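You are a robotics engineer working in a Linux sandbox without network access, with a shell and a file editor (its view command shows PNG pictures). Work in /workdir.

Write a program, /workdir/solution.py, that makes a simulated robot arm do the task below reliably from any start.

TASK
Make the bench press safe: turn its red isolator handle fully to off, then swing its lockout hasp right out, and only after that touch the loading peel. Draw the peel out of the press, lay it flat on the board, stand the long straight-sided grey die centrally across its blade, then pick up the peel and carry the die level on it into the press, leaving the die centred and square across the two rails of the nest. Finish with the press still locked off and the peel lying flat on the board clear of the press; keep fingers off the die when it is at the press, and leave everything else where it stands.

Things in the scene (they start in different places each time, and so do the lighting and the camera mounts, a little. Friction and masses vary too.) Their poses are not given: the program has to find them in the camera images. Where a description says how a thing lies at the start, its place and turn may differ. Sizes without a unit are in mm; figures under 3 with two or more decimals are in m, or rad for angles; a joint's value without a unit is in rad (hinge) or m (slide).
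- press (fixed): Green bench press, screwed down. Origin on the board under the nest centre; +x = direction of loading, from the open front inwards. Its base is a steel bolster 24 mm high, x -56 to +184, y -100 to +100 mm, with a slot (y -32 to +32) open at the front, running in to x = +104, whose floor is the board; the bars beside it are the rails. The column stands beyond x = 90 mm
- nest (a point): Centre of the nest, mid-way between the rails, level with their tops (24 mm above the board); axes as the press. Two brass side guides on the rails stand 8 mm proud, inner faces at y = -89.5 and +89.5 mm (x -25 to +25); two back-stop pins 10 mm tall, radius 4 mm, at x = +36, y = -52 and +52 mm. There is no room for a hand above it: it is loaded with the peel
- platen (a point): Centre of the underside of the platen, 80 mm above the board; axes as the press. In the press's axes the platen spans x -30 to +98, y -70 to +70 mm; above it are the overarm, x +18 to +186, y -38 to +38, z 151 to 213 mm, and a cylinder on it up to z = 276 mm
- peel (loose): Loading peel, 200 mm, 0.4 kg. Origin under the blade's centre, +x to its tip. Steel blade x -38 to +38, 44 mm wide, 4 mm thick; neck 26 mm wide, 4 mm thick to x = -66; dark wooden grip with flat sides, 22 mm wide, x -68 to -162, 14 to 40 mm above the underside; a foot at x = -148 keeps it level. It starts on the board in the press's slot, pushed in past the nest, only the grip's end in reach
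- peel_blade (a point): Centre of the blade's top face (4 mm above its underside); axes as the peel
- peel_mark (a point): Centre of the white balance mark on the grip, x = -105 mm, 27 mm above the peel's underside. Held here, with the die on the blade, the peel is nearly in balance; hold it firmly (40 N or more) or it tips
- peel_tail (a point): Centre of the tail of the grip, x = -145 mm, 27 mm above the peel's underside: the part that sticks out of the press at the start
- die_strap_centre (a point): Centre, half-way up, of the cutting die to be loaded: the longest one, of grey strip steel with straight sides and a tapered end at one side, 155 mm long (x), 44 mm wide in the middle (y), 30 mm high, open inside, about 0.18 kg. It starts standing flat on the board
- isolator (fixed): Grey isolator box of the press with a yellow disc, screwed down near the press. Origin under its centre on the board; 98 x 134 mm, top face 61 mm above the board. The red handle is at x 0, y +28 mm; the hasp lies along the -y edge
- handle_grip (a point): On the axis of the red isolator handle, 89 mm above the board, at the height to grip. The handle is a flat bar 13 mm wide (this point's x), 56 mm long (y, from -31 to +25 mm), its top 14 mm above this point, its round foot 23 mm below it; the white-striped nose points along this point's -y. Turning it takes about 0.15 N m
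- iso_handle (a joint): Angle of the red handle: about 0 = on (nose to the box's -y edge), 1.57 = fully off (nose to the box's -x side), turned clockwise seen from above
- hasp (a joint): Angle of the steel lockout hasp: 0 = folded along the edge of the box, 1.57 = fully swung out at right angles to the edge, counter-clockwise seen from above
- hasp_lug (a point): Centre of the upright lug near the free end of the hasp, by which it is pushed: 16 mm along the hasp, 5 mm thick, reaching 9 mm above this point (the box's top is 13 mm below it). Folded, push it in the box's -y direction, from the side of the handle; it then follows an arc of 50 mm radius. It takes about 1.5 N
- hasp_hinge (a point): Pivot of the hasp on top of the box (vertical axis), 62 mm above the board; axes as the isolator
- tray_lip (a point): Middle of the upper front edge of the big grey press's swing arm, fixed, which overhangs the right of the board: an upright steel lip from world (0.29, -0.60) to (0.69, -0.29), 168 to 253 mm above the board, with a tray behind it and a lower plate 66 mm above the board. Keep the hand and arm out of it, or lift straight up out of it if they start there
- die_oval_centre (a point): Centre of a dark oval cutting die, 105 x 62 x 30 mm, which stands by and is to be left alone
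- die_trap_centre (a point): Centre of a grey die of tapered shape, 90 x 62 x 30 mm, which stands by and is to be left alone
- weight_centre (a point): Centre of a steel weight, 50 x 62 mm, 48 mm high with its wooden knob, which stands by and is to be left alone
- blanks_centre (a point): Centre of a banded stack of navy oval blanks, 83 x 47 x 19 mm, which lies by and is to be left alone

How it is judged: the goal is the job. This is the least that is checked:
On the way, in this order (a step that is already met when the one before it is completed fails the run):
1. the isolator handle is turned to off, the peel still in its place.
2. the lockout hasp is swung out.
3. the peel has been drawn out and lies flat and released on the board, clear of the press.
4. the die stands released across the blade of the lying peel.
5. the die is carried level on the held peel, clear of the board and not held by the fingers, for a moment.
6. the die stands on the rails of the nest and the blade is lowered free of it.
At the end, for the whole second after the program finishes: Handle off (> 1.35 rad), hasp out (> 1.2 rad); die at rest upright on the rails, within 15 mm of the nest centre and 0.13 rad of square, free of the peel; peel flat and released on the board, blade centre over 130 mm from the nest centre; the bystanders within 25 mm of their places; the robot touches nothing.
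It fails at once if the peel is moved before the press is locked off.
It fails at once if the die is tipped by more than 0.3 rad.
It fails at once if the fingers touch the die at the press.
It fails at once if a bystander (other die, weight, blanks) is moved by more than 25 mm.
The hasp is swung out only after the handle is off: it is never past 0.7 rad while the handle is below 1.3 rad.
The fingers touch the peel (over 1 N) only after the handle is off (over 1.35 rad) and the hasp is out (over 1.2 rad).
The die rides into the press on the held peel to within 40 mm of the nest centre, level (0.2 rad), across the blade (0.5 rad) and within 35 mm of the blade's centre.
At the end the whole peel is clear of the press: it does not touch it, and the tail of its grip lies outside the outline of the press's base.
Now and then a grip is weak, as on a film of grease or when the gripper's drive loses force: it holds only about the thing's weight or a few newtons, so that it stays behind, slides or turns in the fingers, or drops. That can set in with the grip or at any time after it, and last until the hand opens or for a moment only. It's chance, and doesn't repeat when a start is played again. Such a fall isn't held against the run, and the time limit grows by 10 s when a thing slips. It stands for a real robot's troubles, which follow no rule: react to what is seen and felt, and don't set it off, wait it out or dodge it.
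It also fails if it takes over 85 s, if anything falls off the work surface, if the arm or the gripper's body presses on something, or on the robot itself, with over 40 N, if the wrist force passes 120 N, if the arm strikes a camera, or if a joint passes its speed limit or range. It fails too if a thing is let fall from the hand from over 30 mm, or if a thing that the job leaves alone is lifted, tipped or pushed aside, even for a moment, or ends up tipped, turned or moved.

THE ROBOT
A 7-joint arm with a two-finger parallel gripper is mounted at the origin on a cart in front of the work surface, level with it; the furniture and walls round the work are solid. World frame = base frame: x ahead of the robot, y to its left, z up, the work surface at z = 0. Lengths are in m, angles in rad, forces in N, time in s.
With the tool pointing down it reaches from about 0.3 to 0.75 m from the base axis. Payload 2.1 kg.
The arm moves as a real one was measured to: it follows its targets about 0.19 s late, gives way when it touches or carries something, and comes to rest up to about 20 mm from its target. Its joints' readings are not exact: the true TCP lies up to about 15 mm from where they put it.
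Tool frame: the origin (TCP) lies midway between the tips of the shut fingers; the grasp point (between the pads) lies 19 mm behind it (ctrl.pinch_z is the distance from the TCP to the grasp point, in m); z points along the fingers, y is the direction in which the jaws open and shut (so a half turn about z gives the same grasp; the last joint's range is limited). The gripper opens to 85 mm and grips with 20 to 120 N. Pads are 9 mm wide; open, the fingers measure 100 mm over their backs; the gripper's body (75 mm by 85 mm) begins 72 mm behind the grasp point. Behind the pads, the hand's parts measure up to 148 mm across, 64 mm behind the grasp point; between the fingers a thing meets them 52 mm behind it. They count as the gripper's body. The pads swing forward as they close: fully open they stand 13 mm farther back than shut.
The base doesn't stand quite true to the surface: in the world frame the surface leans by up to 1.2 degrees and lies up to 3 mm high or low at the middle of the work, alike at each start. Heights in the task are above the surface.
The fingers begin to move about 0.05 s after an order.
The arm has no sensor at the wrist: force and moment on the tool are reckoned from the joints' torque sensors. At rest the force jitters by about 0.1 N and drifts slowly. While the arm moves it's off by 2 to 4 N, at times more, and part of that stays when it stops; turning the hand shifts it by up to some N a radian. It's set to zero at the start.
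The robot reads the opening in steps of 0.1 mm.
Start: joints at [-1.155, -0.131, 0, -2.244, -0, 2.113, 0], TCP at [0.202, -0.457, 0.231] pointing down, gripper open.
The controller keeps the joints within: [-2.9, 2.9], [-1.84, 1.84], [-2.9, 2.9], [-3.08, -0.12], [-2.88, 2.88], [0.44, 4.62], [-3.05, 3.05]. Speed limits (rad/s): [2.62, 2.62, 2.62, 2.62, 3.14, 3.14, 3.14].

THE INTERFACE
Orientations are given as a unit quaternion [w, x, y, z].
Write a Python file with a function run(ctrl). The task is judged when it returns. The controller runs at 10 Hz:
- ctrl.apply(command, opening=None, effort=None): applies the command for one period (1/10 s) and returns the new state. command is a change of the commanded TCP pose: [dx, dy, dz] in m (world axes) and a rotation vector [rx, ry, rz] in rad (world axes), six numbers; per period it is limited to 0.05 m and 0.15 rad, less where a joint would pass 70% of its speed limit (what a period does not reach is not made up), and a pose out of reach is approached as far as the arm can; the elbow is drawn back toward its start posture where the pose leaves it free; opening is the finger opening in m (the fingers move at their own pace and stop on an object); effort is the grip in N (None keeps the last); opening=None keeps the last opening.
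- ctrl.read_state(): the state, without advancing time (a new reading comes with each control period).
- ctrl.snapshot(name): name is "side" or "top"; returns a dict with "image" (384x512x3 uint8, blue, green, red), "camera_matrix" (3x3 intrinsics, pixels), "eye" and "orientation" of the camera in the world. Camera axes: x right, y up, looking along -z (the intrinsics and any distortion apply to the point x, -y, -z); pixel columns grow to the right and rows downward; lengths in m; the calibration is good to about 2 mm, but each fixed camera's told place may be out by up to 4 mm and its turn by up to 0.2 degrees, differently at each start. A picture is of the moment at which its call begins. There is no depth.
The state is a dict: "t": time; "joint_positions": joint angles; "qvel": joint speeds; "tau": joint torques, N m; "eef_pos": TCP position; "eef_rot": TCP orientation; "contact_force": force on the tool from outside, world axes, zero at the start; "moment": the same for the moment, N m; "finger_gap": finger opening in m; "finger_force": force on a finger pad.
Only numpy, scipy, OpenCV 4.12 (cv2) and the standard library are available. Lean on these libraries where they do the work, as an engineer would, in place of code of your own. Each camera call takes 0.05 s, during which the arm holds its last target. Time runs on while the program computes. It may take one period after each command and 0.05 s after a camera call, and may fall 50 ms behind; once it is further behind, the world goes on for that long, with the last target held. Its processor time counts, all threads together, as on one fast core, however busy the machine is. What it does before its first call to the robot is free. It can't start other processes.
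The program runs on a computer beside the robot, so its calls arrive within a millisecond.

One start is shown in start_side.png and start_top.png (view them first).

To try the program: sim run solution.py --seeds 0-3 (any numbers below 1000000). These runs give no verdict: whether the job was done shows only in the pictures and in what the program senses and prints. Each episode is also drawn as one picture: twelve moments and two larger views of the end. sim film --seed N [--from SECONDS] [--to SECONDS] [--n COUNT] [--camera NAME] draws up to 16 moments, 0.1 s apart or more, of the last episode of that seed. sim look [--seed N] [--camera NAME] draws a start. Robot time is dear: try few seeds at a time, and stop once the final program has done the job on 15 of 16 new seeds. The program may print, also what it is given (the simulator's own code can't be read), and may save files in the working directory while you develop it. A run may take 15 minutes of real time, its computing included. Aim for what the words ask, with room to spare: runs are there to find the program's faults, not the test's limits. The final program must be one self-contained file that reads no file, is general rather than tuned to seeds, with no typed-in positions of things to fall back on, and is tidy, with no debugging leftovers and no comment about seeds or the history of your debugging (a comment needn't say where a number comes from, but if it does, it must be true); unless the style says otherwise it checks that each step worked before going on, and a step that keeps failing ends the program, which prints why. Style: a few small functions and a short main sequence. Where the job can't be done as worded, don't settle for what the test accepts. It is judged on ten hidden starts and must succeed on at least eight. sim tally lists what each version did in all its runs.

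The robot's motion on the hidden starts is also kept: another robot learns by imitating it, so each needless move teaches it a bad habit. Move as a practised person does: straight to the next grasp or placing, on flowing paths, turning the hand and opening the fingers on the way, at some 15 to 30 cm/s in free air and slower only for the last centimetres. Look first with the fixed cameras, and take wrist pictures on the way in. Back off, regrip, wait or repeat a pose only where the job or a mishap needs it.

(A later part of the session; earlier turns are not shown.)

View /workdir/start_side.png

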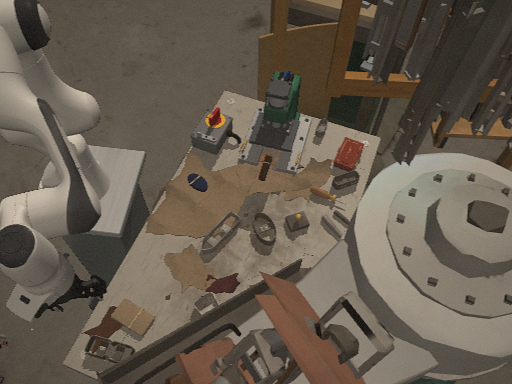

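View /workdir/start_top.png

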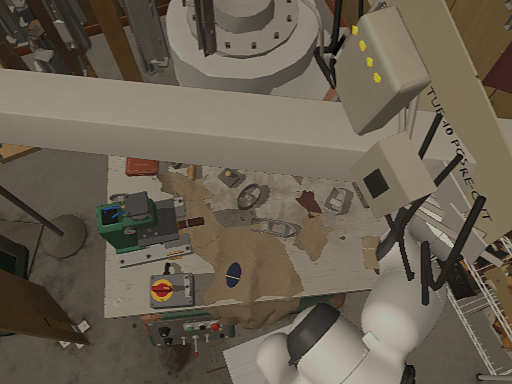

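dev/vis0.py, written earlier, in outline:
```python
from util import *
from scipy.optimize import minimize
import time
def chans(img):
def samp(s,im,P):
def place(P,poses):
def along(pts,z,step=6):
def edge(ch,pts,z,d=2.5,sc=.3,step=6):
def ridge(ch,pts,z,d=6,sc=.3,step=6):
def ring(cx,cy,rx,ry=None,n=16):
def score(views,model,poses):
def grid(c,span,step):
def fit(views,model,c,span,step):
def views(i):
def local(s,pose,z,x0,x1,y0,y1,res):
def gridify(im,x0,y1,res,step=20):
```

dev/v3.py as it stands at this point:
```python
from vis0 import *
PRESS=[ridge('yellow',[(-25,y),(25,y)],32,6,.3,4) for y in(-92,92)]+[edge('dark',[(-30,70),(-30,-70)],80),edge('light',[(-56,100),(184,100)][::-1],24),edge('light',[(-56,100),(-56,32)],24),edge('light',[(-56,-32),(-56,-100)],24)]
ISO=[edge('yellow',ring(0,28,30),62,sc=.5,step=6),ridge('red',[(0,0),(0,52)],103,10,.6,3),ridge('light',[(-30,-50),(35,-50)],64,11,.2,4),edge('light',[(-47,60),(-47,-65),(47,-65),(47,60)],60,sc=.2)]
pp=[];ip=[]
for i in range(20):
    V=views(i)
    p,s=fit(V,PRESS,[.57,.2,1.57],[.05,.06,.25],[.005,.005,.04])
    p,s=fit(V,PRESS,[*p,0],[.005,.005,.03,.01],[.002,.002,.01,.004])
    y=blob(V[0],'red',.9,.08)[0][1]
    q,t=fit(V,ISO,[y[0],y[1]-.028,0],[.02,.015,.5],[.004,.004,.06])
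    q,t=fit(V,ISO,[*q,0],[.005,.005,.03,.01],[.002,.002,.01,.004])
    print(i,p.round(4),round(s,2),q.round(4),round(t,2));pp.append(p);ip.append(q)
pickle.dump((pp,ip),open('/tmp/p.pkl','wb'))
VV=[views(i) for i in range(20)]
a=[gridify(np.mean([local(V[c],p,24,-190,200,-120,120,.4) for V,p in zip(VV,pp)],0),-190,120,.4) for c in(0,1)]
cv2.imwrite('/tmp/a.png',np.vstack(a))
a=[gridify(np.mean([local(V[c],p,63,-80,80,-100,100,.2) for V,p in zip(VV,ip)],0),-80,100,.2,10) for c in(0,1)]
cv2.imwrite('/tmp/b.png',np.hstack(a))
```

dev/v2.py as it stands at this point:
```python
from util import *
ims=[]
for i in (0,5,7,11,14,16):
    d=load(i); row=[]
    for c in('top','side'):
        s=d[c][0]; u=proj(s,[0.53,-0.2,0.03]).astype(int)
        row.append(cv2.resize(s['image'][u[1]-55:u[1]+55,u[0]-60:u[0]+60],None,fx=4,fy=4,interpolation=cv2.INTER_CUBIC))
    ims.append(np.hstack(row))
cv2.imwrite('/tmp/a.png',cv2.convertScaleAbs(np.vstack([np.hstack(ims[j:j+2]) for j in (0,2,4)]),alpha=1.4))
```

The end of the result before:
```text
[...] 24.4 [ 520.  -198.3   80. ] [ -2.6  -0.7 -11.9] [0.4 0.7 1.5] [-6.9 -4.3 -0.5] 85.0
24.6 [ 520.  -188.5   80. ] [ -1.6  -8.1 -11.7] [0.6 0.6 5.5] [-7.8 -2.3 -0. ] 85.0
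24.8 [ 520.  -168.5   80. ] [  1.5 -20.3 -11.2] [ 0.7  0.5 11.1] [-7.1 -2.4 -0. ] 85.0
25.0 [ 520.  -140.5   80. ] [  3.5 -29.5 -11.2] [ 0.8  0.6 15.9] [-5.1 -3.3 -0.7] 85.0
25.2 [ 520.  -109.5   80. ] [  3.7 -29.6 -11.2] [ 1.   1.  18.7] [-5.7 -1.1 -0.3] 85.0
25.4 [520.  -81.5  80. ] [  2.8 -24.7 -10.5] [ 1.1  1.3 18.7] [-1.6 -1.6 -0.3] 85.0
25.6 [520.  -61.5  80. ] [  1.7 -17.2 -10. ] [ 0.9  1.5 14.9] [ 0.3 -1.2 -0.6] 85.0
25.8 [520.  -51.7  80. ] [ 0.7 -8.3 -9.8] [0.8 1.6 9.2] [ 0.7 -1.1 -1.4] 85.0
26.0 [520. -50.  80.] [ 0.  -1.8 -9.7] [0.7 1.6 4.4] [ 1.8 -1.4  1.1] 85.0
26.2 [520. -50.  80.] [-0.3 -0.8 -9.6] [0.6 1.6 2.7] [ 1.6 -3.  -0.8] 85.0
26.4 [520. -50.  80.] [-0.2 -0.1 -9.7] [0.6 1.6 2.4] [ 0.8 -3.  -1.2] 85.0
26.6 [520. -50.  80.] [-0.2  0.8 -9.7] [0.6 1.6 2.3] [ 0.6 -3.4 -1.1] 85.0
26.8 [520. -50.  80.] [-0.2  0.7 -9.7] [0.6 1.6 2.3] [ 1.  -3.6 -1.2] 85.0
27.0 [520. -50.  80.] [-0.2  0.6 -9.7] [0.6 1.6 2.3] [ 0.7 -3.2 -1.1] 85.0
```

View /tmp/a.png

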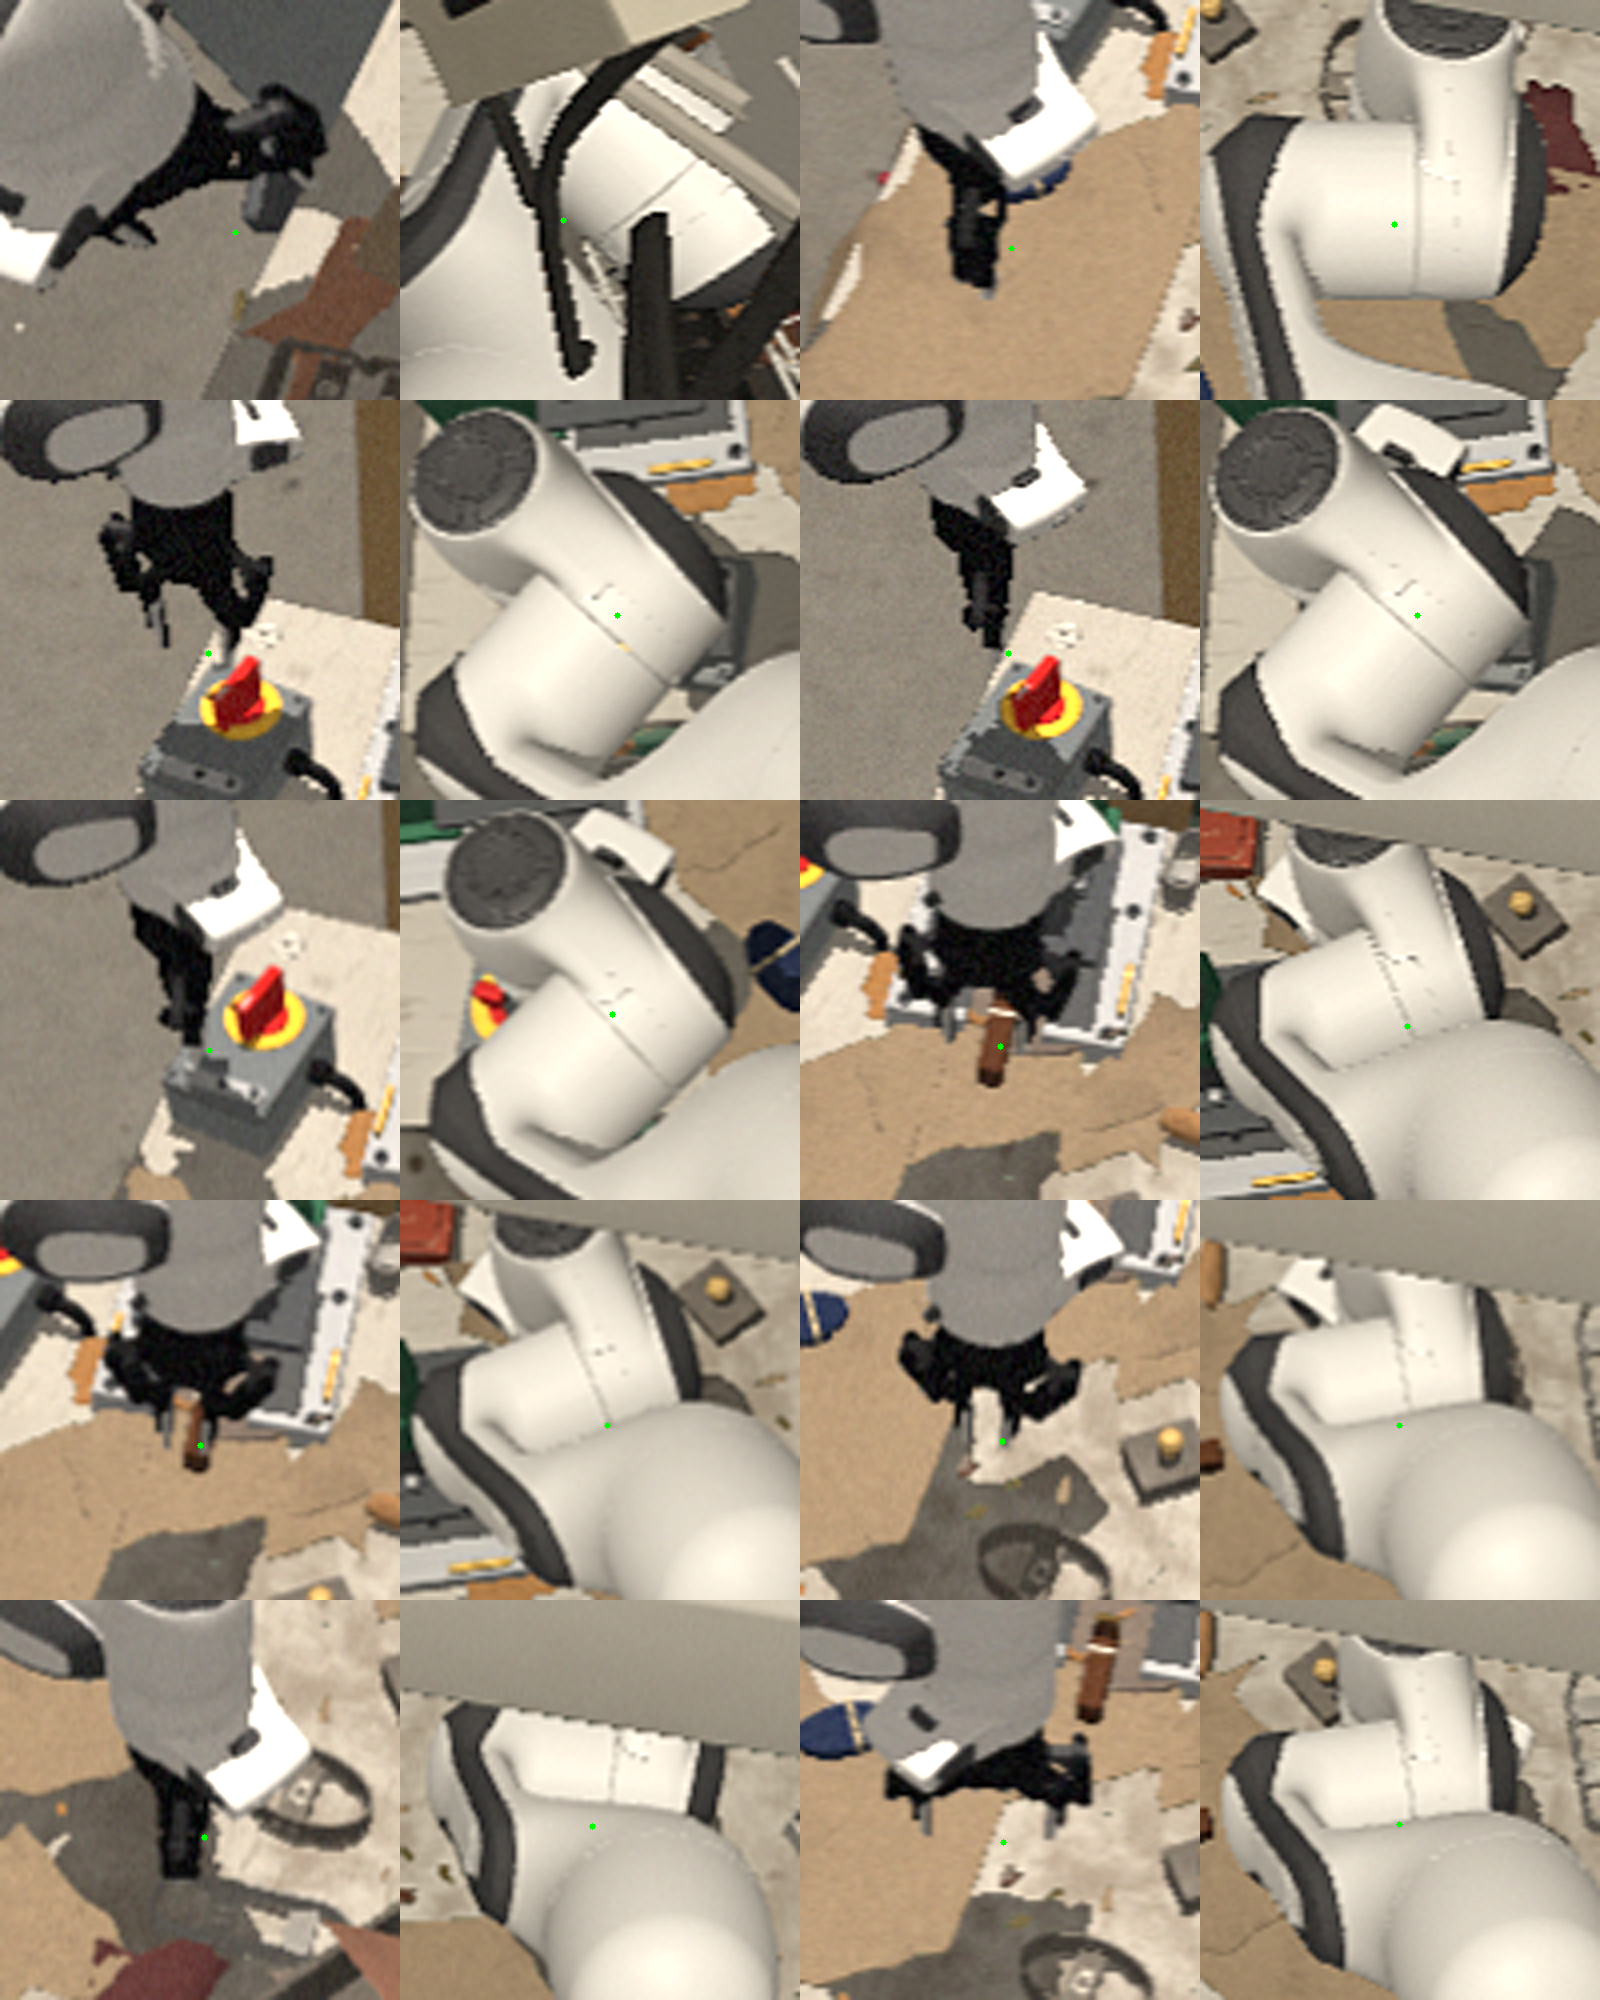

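```bash
cd /workdir/dev; cat > v4.py <<'E'
from vis0 import *
np.set_printoptions(suppress=True,linewidth=200,precision=4)
def spot(ch,c,z,r,sc=.5):
    a=np.arange(6)*np.pi/6;N=np.c_[np.cos(a),np.sin(a),0*a]/1000
    P=np.repeat([[x/1000,y/1000,z/1000] for x,y in c],6,0);N=np.tile(N,(len(c),1))
    return (ch,sc,P,P-r*N,P+r*N)
def blobs(ch,c,z,r,sc):
    Ps=[along(ring(x,y,r,n=8),z,99) for x,y in c];P=np.vstack([p[0] for p in Ps]);N=np.vstack([p[1] for p in Ps])
    return (ch,sc,P-2.5*N,P+2.5*N,P+2.5*N)
PRESS=[ridge('yellow',[(-25,y),(25,y)],31,6,1,6) for y in(-92,92)]+[blobs('dark',[(x,y) for x in(-45,85,170) for y in(-85,85)],25,5.5,1.5)]
ISO=[edge('yellow',ring(0,28,34),62,sc=2,step=6),blobs('dark',[(-40,58),(40,58),(-40,-58)],61,4,.5),blobs('dark',[(34,-48),(6,-50)],65,4,.8)]
pp,ip=pickle.load(open('/tmp/p.pkl','rb'))
VV=[views(i) for i in range(20)]
P2=[];I2=[]
for V,p,q in zip(VV,pp,ip):
    a=[fit([v],PRESS,p[:3],[.015,.015,.06],[.002,.002,.012])[0] for v in V]
    b=[fit([v],ISO,q[:3],[.015,.015,.2],[.002,.002,.03])[0] for v in V]
    print(a[1],a[0]-a[1],b[1],b[0]-b[1]);P2.append(a);I2.append(b)
P2=np.array(P2);I2=np.array(I2)
print((P2[:,0]-P2[:,1]).mean(0),(I2[:,0]-I2[:,1]).mean(0))
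pickle.dump((P2,I2),open('/tmp/p2.pkl','wb'))
a=[gridify(np.mean([local(V[c],p[c],24,-190,200,-120,120,.4) for V,p in zip(VV,P2)],0),-190,120,.4) for c in(0,1)]
cv2.imwrite('/tmp/a.png',np.vstack(a))
a=[gridify(np.mean([local(V[c],p[c],63,-80,80,-100,100,.2) for V,p in zip(VV,I2)],0),-80,100,.2,10) for c in(0,1)]
cv2.imwrite('/tmp/b.png',np.hstack(a))
OUT=[(-70,-21),(45,-21),(77,0),(45,21),(-70,21),(-77,14),(-77,-14),(-70,-21)]
DIE=[ridge('dark',OUT,15,7,.3,5)]
res=.003
D=[]
for V in VV:
    t=time.time()
    X,Y=np.meshgrid(np.arange(.25,.85,res),np.arange(-.45,.15,res))
    B=0
    for v in V:
        o=samp(v,v['ch']['light'],np.stack([X,Y,0*X+.015],-1))
        B=B+np.tanh(cv2.morphologyEx(o,cv2.MORPH_BLACKHAT,cv2.getStructuringElement(cv2.MORPH_ELLIPSE,(7,7)))/.3)
    c=[]
    for a in np.arange(0,6.28,.087):
        T=np.zeros((61,61),np.float32)
        for Pn,w in zip(DIE[0][2:],(1,-.5,-.5)):
            u=np.round(place(Pn,[0,0,a])[0,:,:2]/res+30).astype(int);np.add.at(T,(u[:,1],u[:,0]),w)
        r=cv2.filter2D(B,-1,T);k=r.argmax();c.append((r.max(),X.flat[k],Y.flat[k],a))
    c.sort(reverse=True)
    f=sorted([fit(V,DIE,x[1:],[.006,.006,.08],[.003,.003,.04]) for x in c[:6]],key=lambda t:-t[1])
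    p=f[0][0];D.append([fit([v],DIE,p,[.006,.006,.04],[.002,.002,.02])[0] for v in V])
    print(p,np.round([x[1] for x in f],2),round(time.time()-t,2),'lip %.3f'%((p[:2]-[.69,-.29])@[-.612,.79]),D[-1][0]-D[-1][1])
pickle.dump(D,open('/tmp/d.pkl','wb'))
a=[gridify(np.median([local(V[c],p[c],z,-100,100,-50,50,.25) for V,p in zip(VV,D)],0),-100,50,.25,10) for z in (5,15,30) for c in(0,1)]
cv2.imwrite('/tmp/c.png',np.vstack([np.hstack(a[j:j+2]) for j in(0,2,4)]))
E
time python3 v4.py
```

View /tmp/c.png

View /tmp/b.png

```text
[0.5946 0.2042 1.4053] [ 0.0052 -0.0025 -0.0079] [ 0.387   0.2636 -0.4156] [ 0.0079 -0.0052  0.0019]
[0.59   0.1898 1.6688] [-0.0052  0.0066 -0.0124] [0.3798 0.1906 0.2631] [-0.0044  0.0051 -0.0141]
[0.5808 0.2067 1.4291] [ 0.0012 -0.0032 -0.0142] [ 0.3758  0.2492 -0.315 ] [ 0.0031 -0.0046 -0.0103]
[0.5722 0.1959 1.5805] [-0.0027  0.0011  0.0023] [0.3747 0.2246 0.0187] [-0.0014 -0.0006  0.0028]
[0.6101 0.2117 1.4244] [-0.0036  0.0001 -0.0034] [ 0.4107  0.2779 -0.1612] [ 0.0002 -0.0009 -0.0019]
[0.5709 0.2247 1.6548] [ 0.0002 -0.0041 -0.0052] [0.3697 0.2284 0.2853] [ 0.0025 -0.0049  0.0084]
[0.597  0.2083 1.5165] [-0.004  -0.0037  0.0011] [0.4012 0.2475 0.1175] [-0.0028 -0.006   0.0038]
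[0.5941 0.2309 1.4729] [ 0.0039  0.0008 -0.0026] [ 0.3935  0.2849 -0.2094] [ 0.0058 -0.0019 -0.0112]
[0.5822 0.2273 1.6464] [-0.0018  0.0059 -0.0004] [ 0.3784  0.2181 -0.0462] [-0.0003  0.0029  0.0075]
[0.5672 0.2042 1.5979] [ 0.0098 -0.0032 -0.0105] [0.3683 0.2119 0.0659] [ 0.0112 -0.0041  0.0028]
[0.6112 0.2062 1.4455] [ 0.0023 -0.0056 -0.0019] [ 0.3998  0.2512 -0.2078] [ 0.0047 -0.0072 -0.0009]
[0.5721 0.215  1.4121] [-0.0067 -0.0039 -0.0112] [ 0.3723  0.2876 -0.1609] [-0.0035 -0.0054 -0.0009]
[0.5734 0.2335 1.459 ] [ 0.0045  0.     -0.0143] [ 0.3663  0.2948 -0.0972] [ 0.0066 -0.0002 -0.0038]
[0.564  0.2087 1.6636] [ 0.0054 -0.0025 -0.0064] [0.3486 0.2295 0.0866] [ 0.0081 -0.0041  0.0047]
[0.5943 0.2259 1.5264] [-0.0011  0.0084 -0.0049] [ 0.3829  0.277  -0.1175] [ 0.0007  0.0064 -0.0028]
[0.598  0.2266 1.4111] [ 0.0004  0.0023 -0.0067] [ 0.3884  0.2813 -0.0003] [ 0.0028 -0.0002  0.015 ]
[0.5952 0.2046 1.5121] [-0.0041  0.0014 -0.0041] [0.3848 0.2212 0.0306] [-0.0021 -0.0006  0.0075]
[0.6046 0.1902 1.5161] [-0.0015  0.008   0.0034] [ 0.4117  0.2321 -0.0141] [0.     0.0058 0.0028]
[0.5829 0.2283 1.4226] [ 0.0021 -0.0019  0.0041] [ 0.3896  0.2771 -0.0213] [ 0.0046 -0.0038 -0.0169]
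[0.5874 0.2315 1.4209] [-0.0001  0.0055 -0.0067] [ 0.378   0.277  -0.1878] [0.0017 0.0044 0.0019]
[ 0.0002  0.0005 -0.0051] [ 0.0023 -0.0013 -0.0002]
[ 0.5569 -0.2406  6.0895] [0.5  0.5  0.5  0.39 0.39 0.39] 0.25 lip 0.120 [-0.0004  0.0003  0.0331]
[ 0.6802 -0.1013  3.023 ] [0.31 0.31 0.21 0.18 0.18 0.17] 0.25 lip 0.155 [-0.0098  0.0099 -0.0587]
[ 0.6213 -0.1011  5.5905] [0.47 0.47 0.4  0.4  0.33 0.28] 0.24 lip 0.191 [-0.0052  0.001   0.    ]
[ 0.52   -0.2156  1.9135] [0.56 0.56 0.56 0.5  0.46 0.37] 0.24 lip 0.163 [-0.0047  0.0061 -0.0131]
[ 0.6534 -0.1737  6.1875] [0.34 0.28 0.28 0.27 0.21 0.21] 0.26 lip 0.114 [-0.0083  0.0062 -0.0212]
[ 0.5013 -0.0896  2.843 ] [0.51 0.51 0.51 0.43 0.43 0.28] 0.23 lip 0.274 [-0.0028  0.0038  0.02  ]
[ 0.3871 -0.2801  2.7157] [0.61 0.61 0.53 0.53 0.5  0.27] 0.25 lip 0.193 [ 0.0037 -0.0029  0.0006]
[ 0.5222 -0.255   2.3965] [0.38 0.38 0.34 0.34 0.25 0.15] 0.25 lip 0.130 [0.0003 0.0062 0.0206]
[ 0.5882 -0.1488  6.289 ] [0.45 0.45 0.45 0.35 0.28 0.19] 0.26 lip 0.174 [-0.0056  0.0095  0.0025]
[ 0.6415 -0.1569  0.6797] [0.72 0.72 0.72 0.65 0.65 0.65] 0.26 lip 0.135 [ 0.0053  0.0023 -0.0212]
[ 0.4788 -0.1575  2.5263] [0.54 0.54 0.54 0.44 0.44 0.34] 0.26 lip 0.234 [-0.0003  0.0026  0.0044]
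[ 0.4341 -0.1906  4.576 ] [0.45 0.45 0.43 0.43 0.31 0.13] 0.24 lip 0.235 [-0.0018 -0.0057 -0.0231]
[ 0.5129 -0.17    3.5477] [0.65 0.65 0.65 0.51 0.51 0.38] 0.25 lip 0.203 [ 0.0009  0.0056 -0.0081]
[ 0.4286 -0.2683  2.7753] [0.41 0.41 0.41 0.38 0.37 0.32] 0.25 lip 0.177 [0.0071 0.0018 0.04  ]
[ 0.3973 -0.2778  2.163 ] [0.42 0.42 0.36 0.34 0.34 0.19] 0.24 lip 0.189 [-0.0016  0.0078  0.0131]
[ 0.4163 -0.2393  6.2977] [0.54 0.54 0.54 0.54 0.43 0.42] 0.25 lip 0.208 [-0.0012  0.0053  0.03  ]
[ 0.6284 -0.2121  4.0935] [0.32 0.32 0.29 0.26 0.24 0.23] 0.23 lip 0.099 [-0.0055  0.0061 -0.0169]
[ 0.4504 -0.214   3.4925] [0.47 0.47 0.21 0.21 0.2  0.19] 0.24 lip 0.207 [-0.0029  0.0101  0.0212]
[ 0.5714 -0.1928  3.855 ] [0.52 0.52 0.52 0.4  0.39 0.35] 0.24 lip 0.149 [-0.0022  0.0064 -0.0025]
[ 0.4106 -0.2404  1.6142] [0.6  0.56 0.52 0.52 0.28 0.27] 0.23 lip 0.210 [-0.0032  0.0079 -0.0169]

real	0m18.460s
user	0m17.493s
sys	0m2.890s
```

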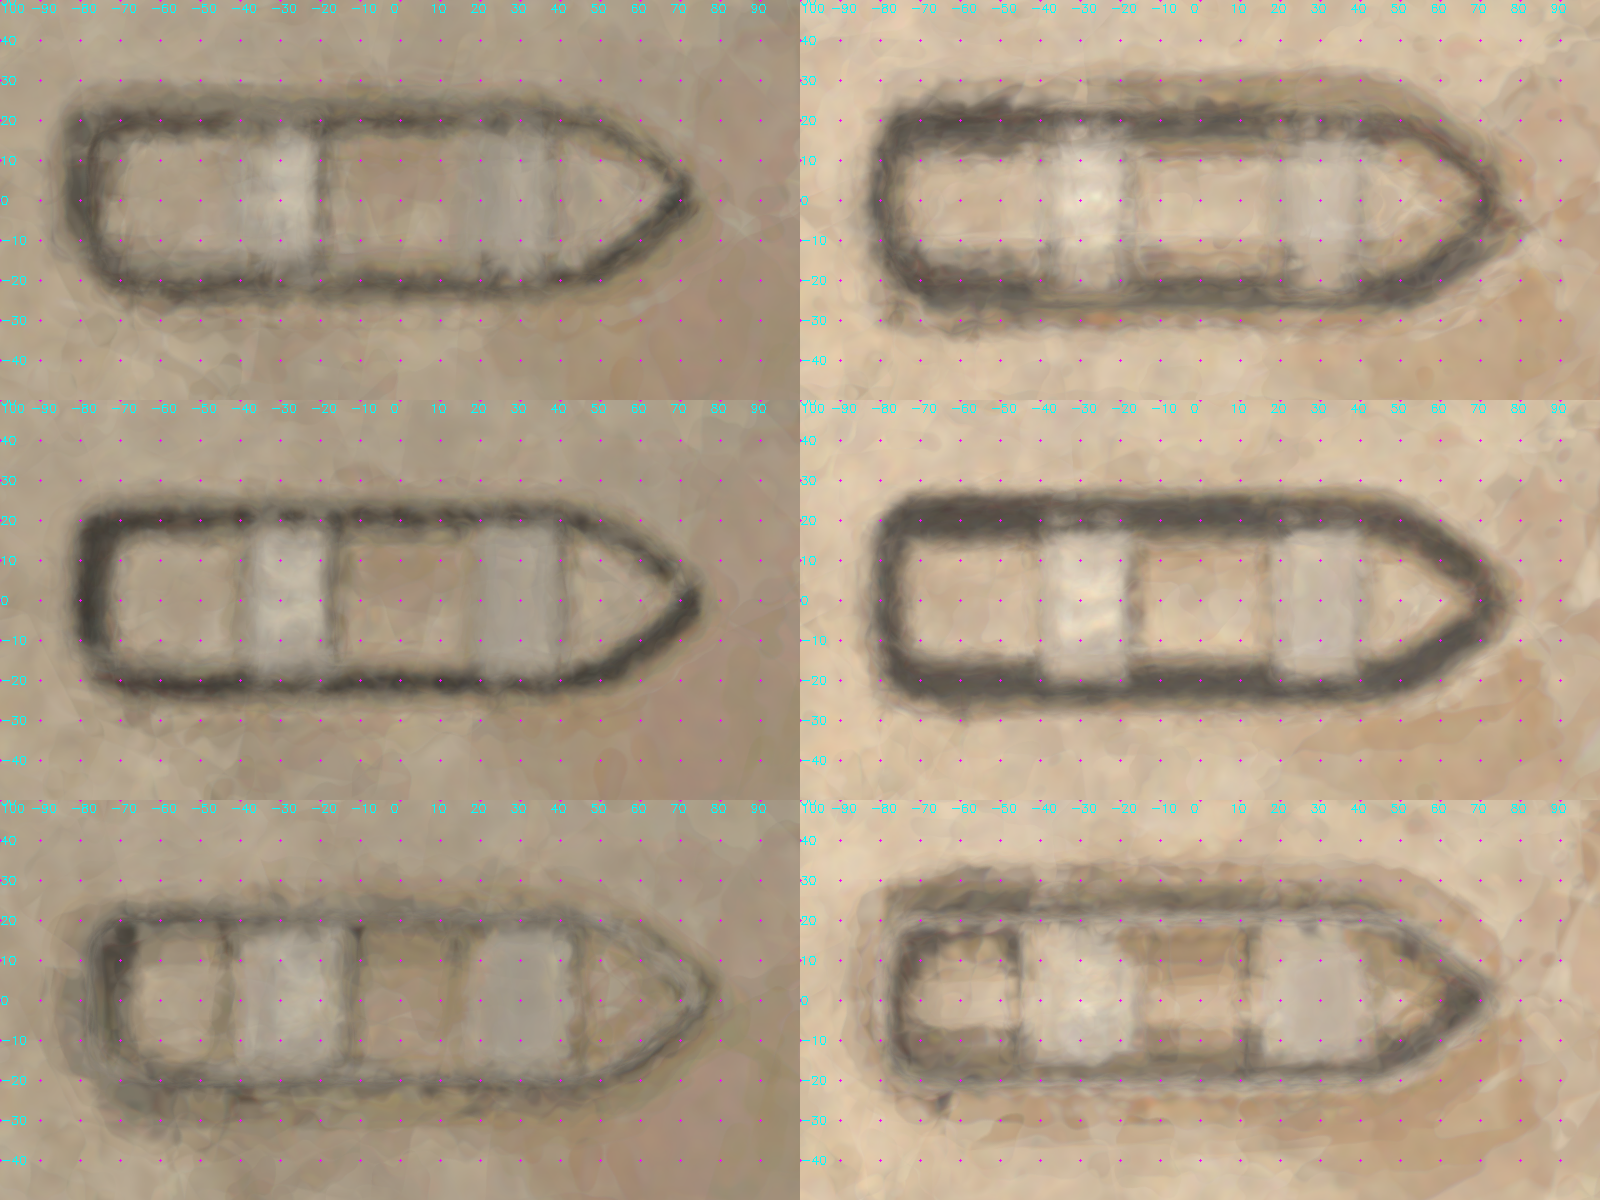

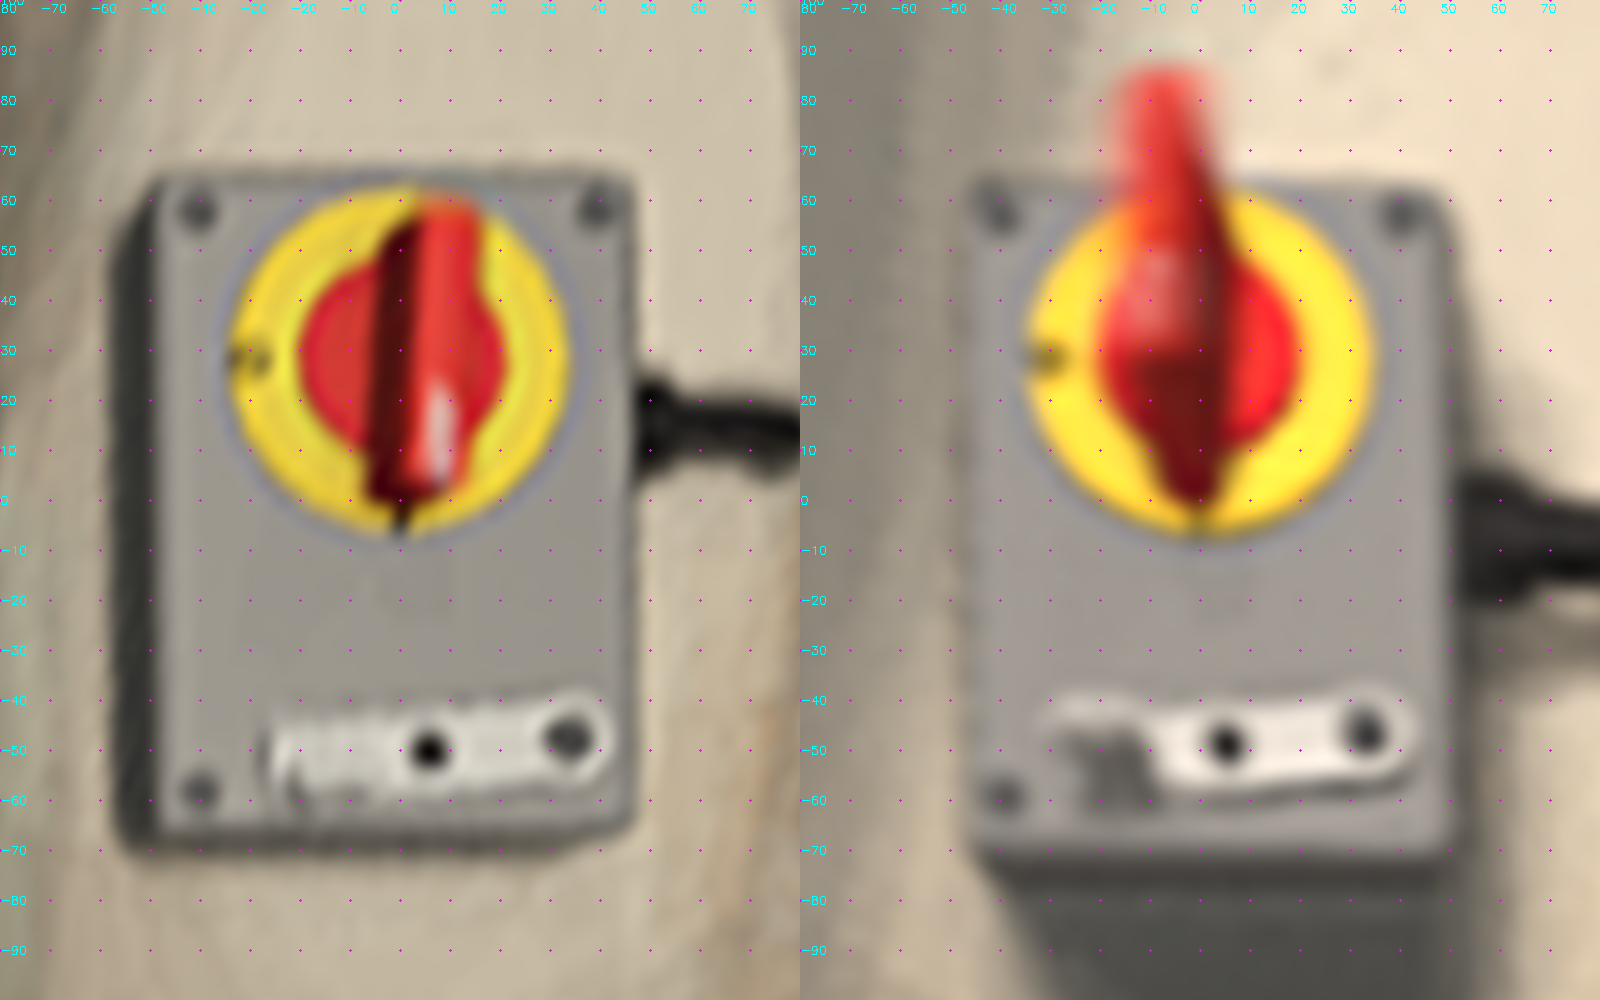

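```bash
cd /workdir/dev; cat > v5.py <<'E'
from vis0 import *
np.set_printoptions(suppress=True,linewidth=200,precision=1)
VV=[views(i) for i in range(20)]
pts=[(.47,.08),(.55,.04),(.51,-.25),(.40,-.24),(.38,-.31),(.42,-.14),(.30,-.12),(.39,.415),(.31,.15),(.47,-.1),(.66,.06),(.56,-.05),(.33,.0)]
A=[];b=[];H=np.full((20,len(pts)),np.nan)
for j,(x,y) in enumerate(pts):
    D=[]
    for i,V in enumerate(VV):
        def f(v,r):
            o=local(v,[x,y,0],0,-r,r,-r,r,1)+4;o=np.log(o.clip(1));return o-cv2.GaussianBlur(o,(0,0),6)
        r=cv2.matchTemplate(f(V[0],55),f(V[1],35),cv2.TM_CCOEFF_NORMED);_,m,_,(u,w)=cv2.minMaxLoc(r)
        if m>.55 and 0<u<40 and 0<w<40:
            du=(r[w,u-1]-r[w,u+1])/2/(r[w,u-1]+r[w,u+1]-2*m);dw=(r[w-1,u]-r[w+1,u])/2/(r[w-1,u]+r[w+1,u]-2*m)
            d=np.array([u+du-20,-(w+dw-20)]);p=np.array([x,y])
            g=(p-V[0]['eye'][:2])/V[0]['eye'][2]-(p-V[1]['eye'][:2])/V[1]['eye'][2]
            H[i,j]=d@g/(g@g);D.append([d@g/(g@g),(d[0]*g[1]-d[1]*g[0])/np.linalg.norm(g)])
    if D: print((x,y),len(D),np.mean(D,0),np.std(D,0))
I,J=np.nonzero(np.isfinite(H));M=np.c_[np.eye(20)[I],np.array(pts)[J]-[.5,0]]
w=np.ones(len(I))
for _ in range(10):
    c=np.linalg.lstsq(M*w[:,None],H[I,J]*w,rcond=None)[0];r=H[I,J]-M@c;w=1/np.sqrt(1+(r/1.)**2)
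print(c,c[:20].mean(),np.median(abs(r)))
E
python3 v5.py
cat > h1.py <<'E'
from vis0 import *
np.set_printoptions(suppress=True,linewidth=200,precision=1)
def prisms(gap):
    g=gap*500; ky=g+7.5; kz=60.9+np.sqrt(57.5**2-(ky-13.2)**2)
    fy,fz=ky+18,kz-6.5
    d=np.array([fy-30.6,fz-54.9]);L=np.linalg.norm(d);a=(31.7**2-47.6**2+L*L)/2/L;h=np.sqrt(31.7**2-a*a)
    cy,cz=np.array([30.6,54.9])+a*d/L+h*np.array([d[1],-d[0]])/L
    def link(p,q,r,w): return [(x,y+r*np.cos(t),z+r*np.sin(t)) for x in(-w,w) for y,z in(p,q) for t in np.arange(8)*np.pi/4]
    half=[link((13.2,60.9),(ky,kz),5,19.5),link((30.6,54.9),(cy,cz),6,11),link((cy,cz),(fy,fz),6,13.5),link((fy,fz),(ky,kz+8),6,13.5),
      [(x,y,z) for x in(-11,11) for y in(g,g+7.5) for z in(kz,kz+44.5)]]
    body=[(37.5*np.cos(t),37.5*np.sin(t),z) for t in np.arange(16)*np.pi/8 for z in(-8,25)]+[(x,y,z) for x in(-1,1) for y in (-1,1) for x,y,z in[(x*30,y*20,70),(x*17,y*41,58)]]
    out=[np.array(body)]+[np.array(p)*[1,s,1] for p in half for s in(1,-1)]
    return [(p-[0,0,162.6])/1000 for p in out]
if __name__=='__main__':
  log,pics=pickle.load(open('/workdir/data/ex1.pkl','rb'))
  ims=[]
  for s,v,b in pics:
    M=rot(s['eef_rot']);p=s['eef_pos'];u=proj(v,p+[0,0,.06]).round();K=8
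    m=np.zeros((90*K,90*K),np.uint8)
    for P in prisms(s['finger_gap']):
        cv2.fillConvexPoly(m,cv2.convexHull(((proj(v,P@M.T+p)-u+45)*K+K/2-.5).round().astype(np.int32)),255)
    im=v['image'];pad=cv2.copyMakeBorder(im,60,60,60,60,cv2.BORDER_REPLICATE)
    crop=cv2.resize(pad[int(u[1])+60-55:int(u[1])+60+55,int(u[0])+60-55:int(u[0])+60+55],None,fx=K,fy=K,interpolation=cv2.INTER_LINEAR)
    dark=np.clip((55-crop.mean(2))/30,0,1).astype(np.float32)
    T=m/255.;T=(T-cv2.GaussianBlur(T,(0,0),2*K));T[:int((proj(v,p+[0,0,.1])[1]-u[1]+45)*K)]=0
    r=cv2.matchTemplate(dark,T.astype(np.float32),cv2.TM_CCORR);_,mx,_,(a,c)=cv2.minMaxLoc(r)
    print(p*1000,(np.array([a,c])/K-10)*2.9,mx/T[T>0].sum())
    o=(255*(crop[c:c+90*K,a:a+90*K]/255.)**.6).astype(np.uint8)
    cv2.drawContours(o,cv2.findContours(m,cv2.RETR_LIST,cv2.CHAIN_APPROX_NONE)[0],-1,(0,255,0),1);ims.append(o[60:660,60:660])
  cv2.imwrite('/tmp/a.png',np.vstack([np.hstack(ims[j:j+3]) for j in(1,4,7)]))
E
python3 h1.py
```

View /tmp/a.png

```text
(0.47, 0.08) 11 [10.1 -1. ] [4.8 4.3]
(0.55, 0.04) 14 [ 1.7 -1.2] [6.4 3.9]
(0.51, -0.25) 1 [-6.3 -3.2] [0. 0.]
(0.4, -0.24) 12 [ 5.1 -0.2] [3.2 2.5]
(0.38, -0.31) 7 [-1.3  1.8] [1.9 3.1]
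(0.42, -0.14) 15 [-0.7 -1.1] [5.9 2.8]
(0.3, -0.12) 19 [ 4.7 -2.2] [6.2 5. ]
(0.39, 0.415) 5 [-0.2  1. ] [5.  2.5]
(0.31, 0.15) 15 [4.1 1. ] [5.5 3.2]
(0.47, -0.1) 10 [ 5.1 -1.2] [5.7 3.4]
(0.66, 0.06) 1 [2.  3.6] [0. 0.]
(0.56, -0.05) 16 [-2.  -1.5] [6.2 2.9]
(0.33, 0.0) 2 [2.8 3.4] [3.1 3. ]
[  8.4 -10.6   5.1  -0.5  -2.7   3.4   4.3   3.7  -4.3  10.1   9.   -2.1   1.9   8.   -8.7  -0.5  -2.   -7.5   1.7  -6.  -15.9   3.2] 0.5371000489508426 1.4245263845240381
[ 201.2 -455.7  226.1] [ 23.2 -25.4] 0.09092867175086819
[411.3 -97.  194.5] [ -5.8 -11.6] 0.21311292214604058
[382.  275.  145.3] [ -7.6 -10.9] 0.1939244455419126
[382.3 274.5 145.1] [-5.8 -8.7] 0.1645674396759916
[366.9 211.6 112.4] [-11.6 -29. ] 0.14700104527273675
[586.   87.6  83.8] [ -7.2 -10.9] 0.2760797426098276
[581.1  88.1  65.1] [-7.2 -9.8] 0.25155424291241496
[550.2 -50.8  60.4] [ -7.6 -12. ] 0.23841815274026482
[ 517.2 -199.6   68.2] [-10.9 -29. ] 0.1921426821520843
[519.8 -49.4  70.3] [ -8.7 -15.6] 0.16511646416695758
```

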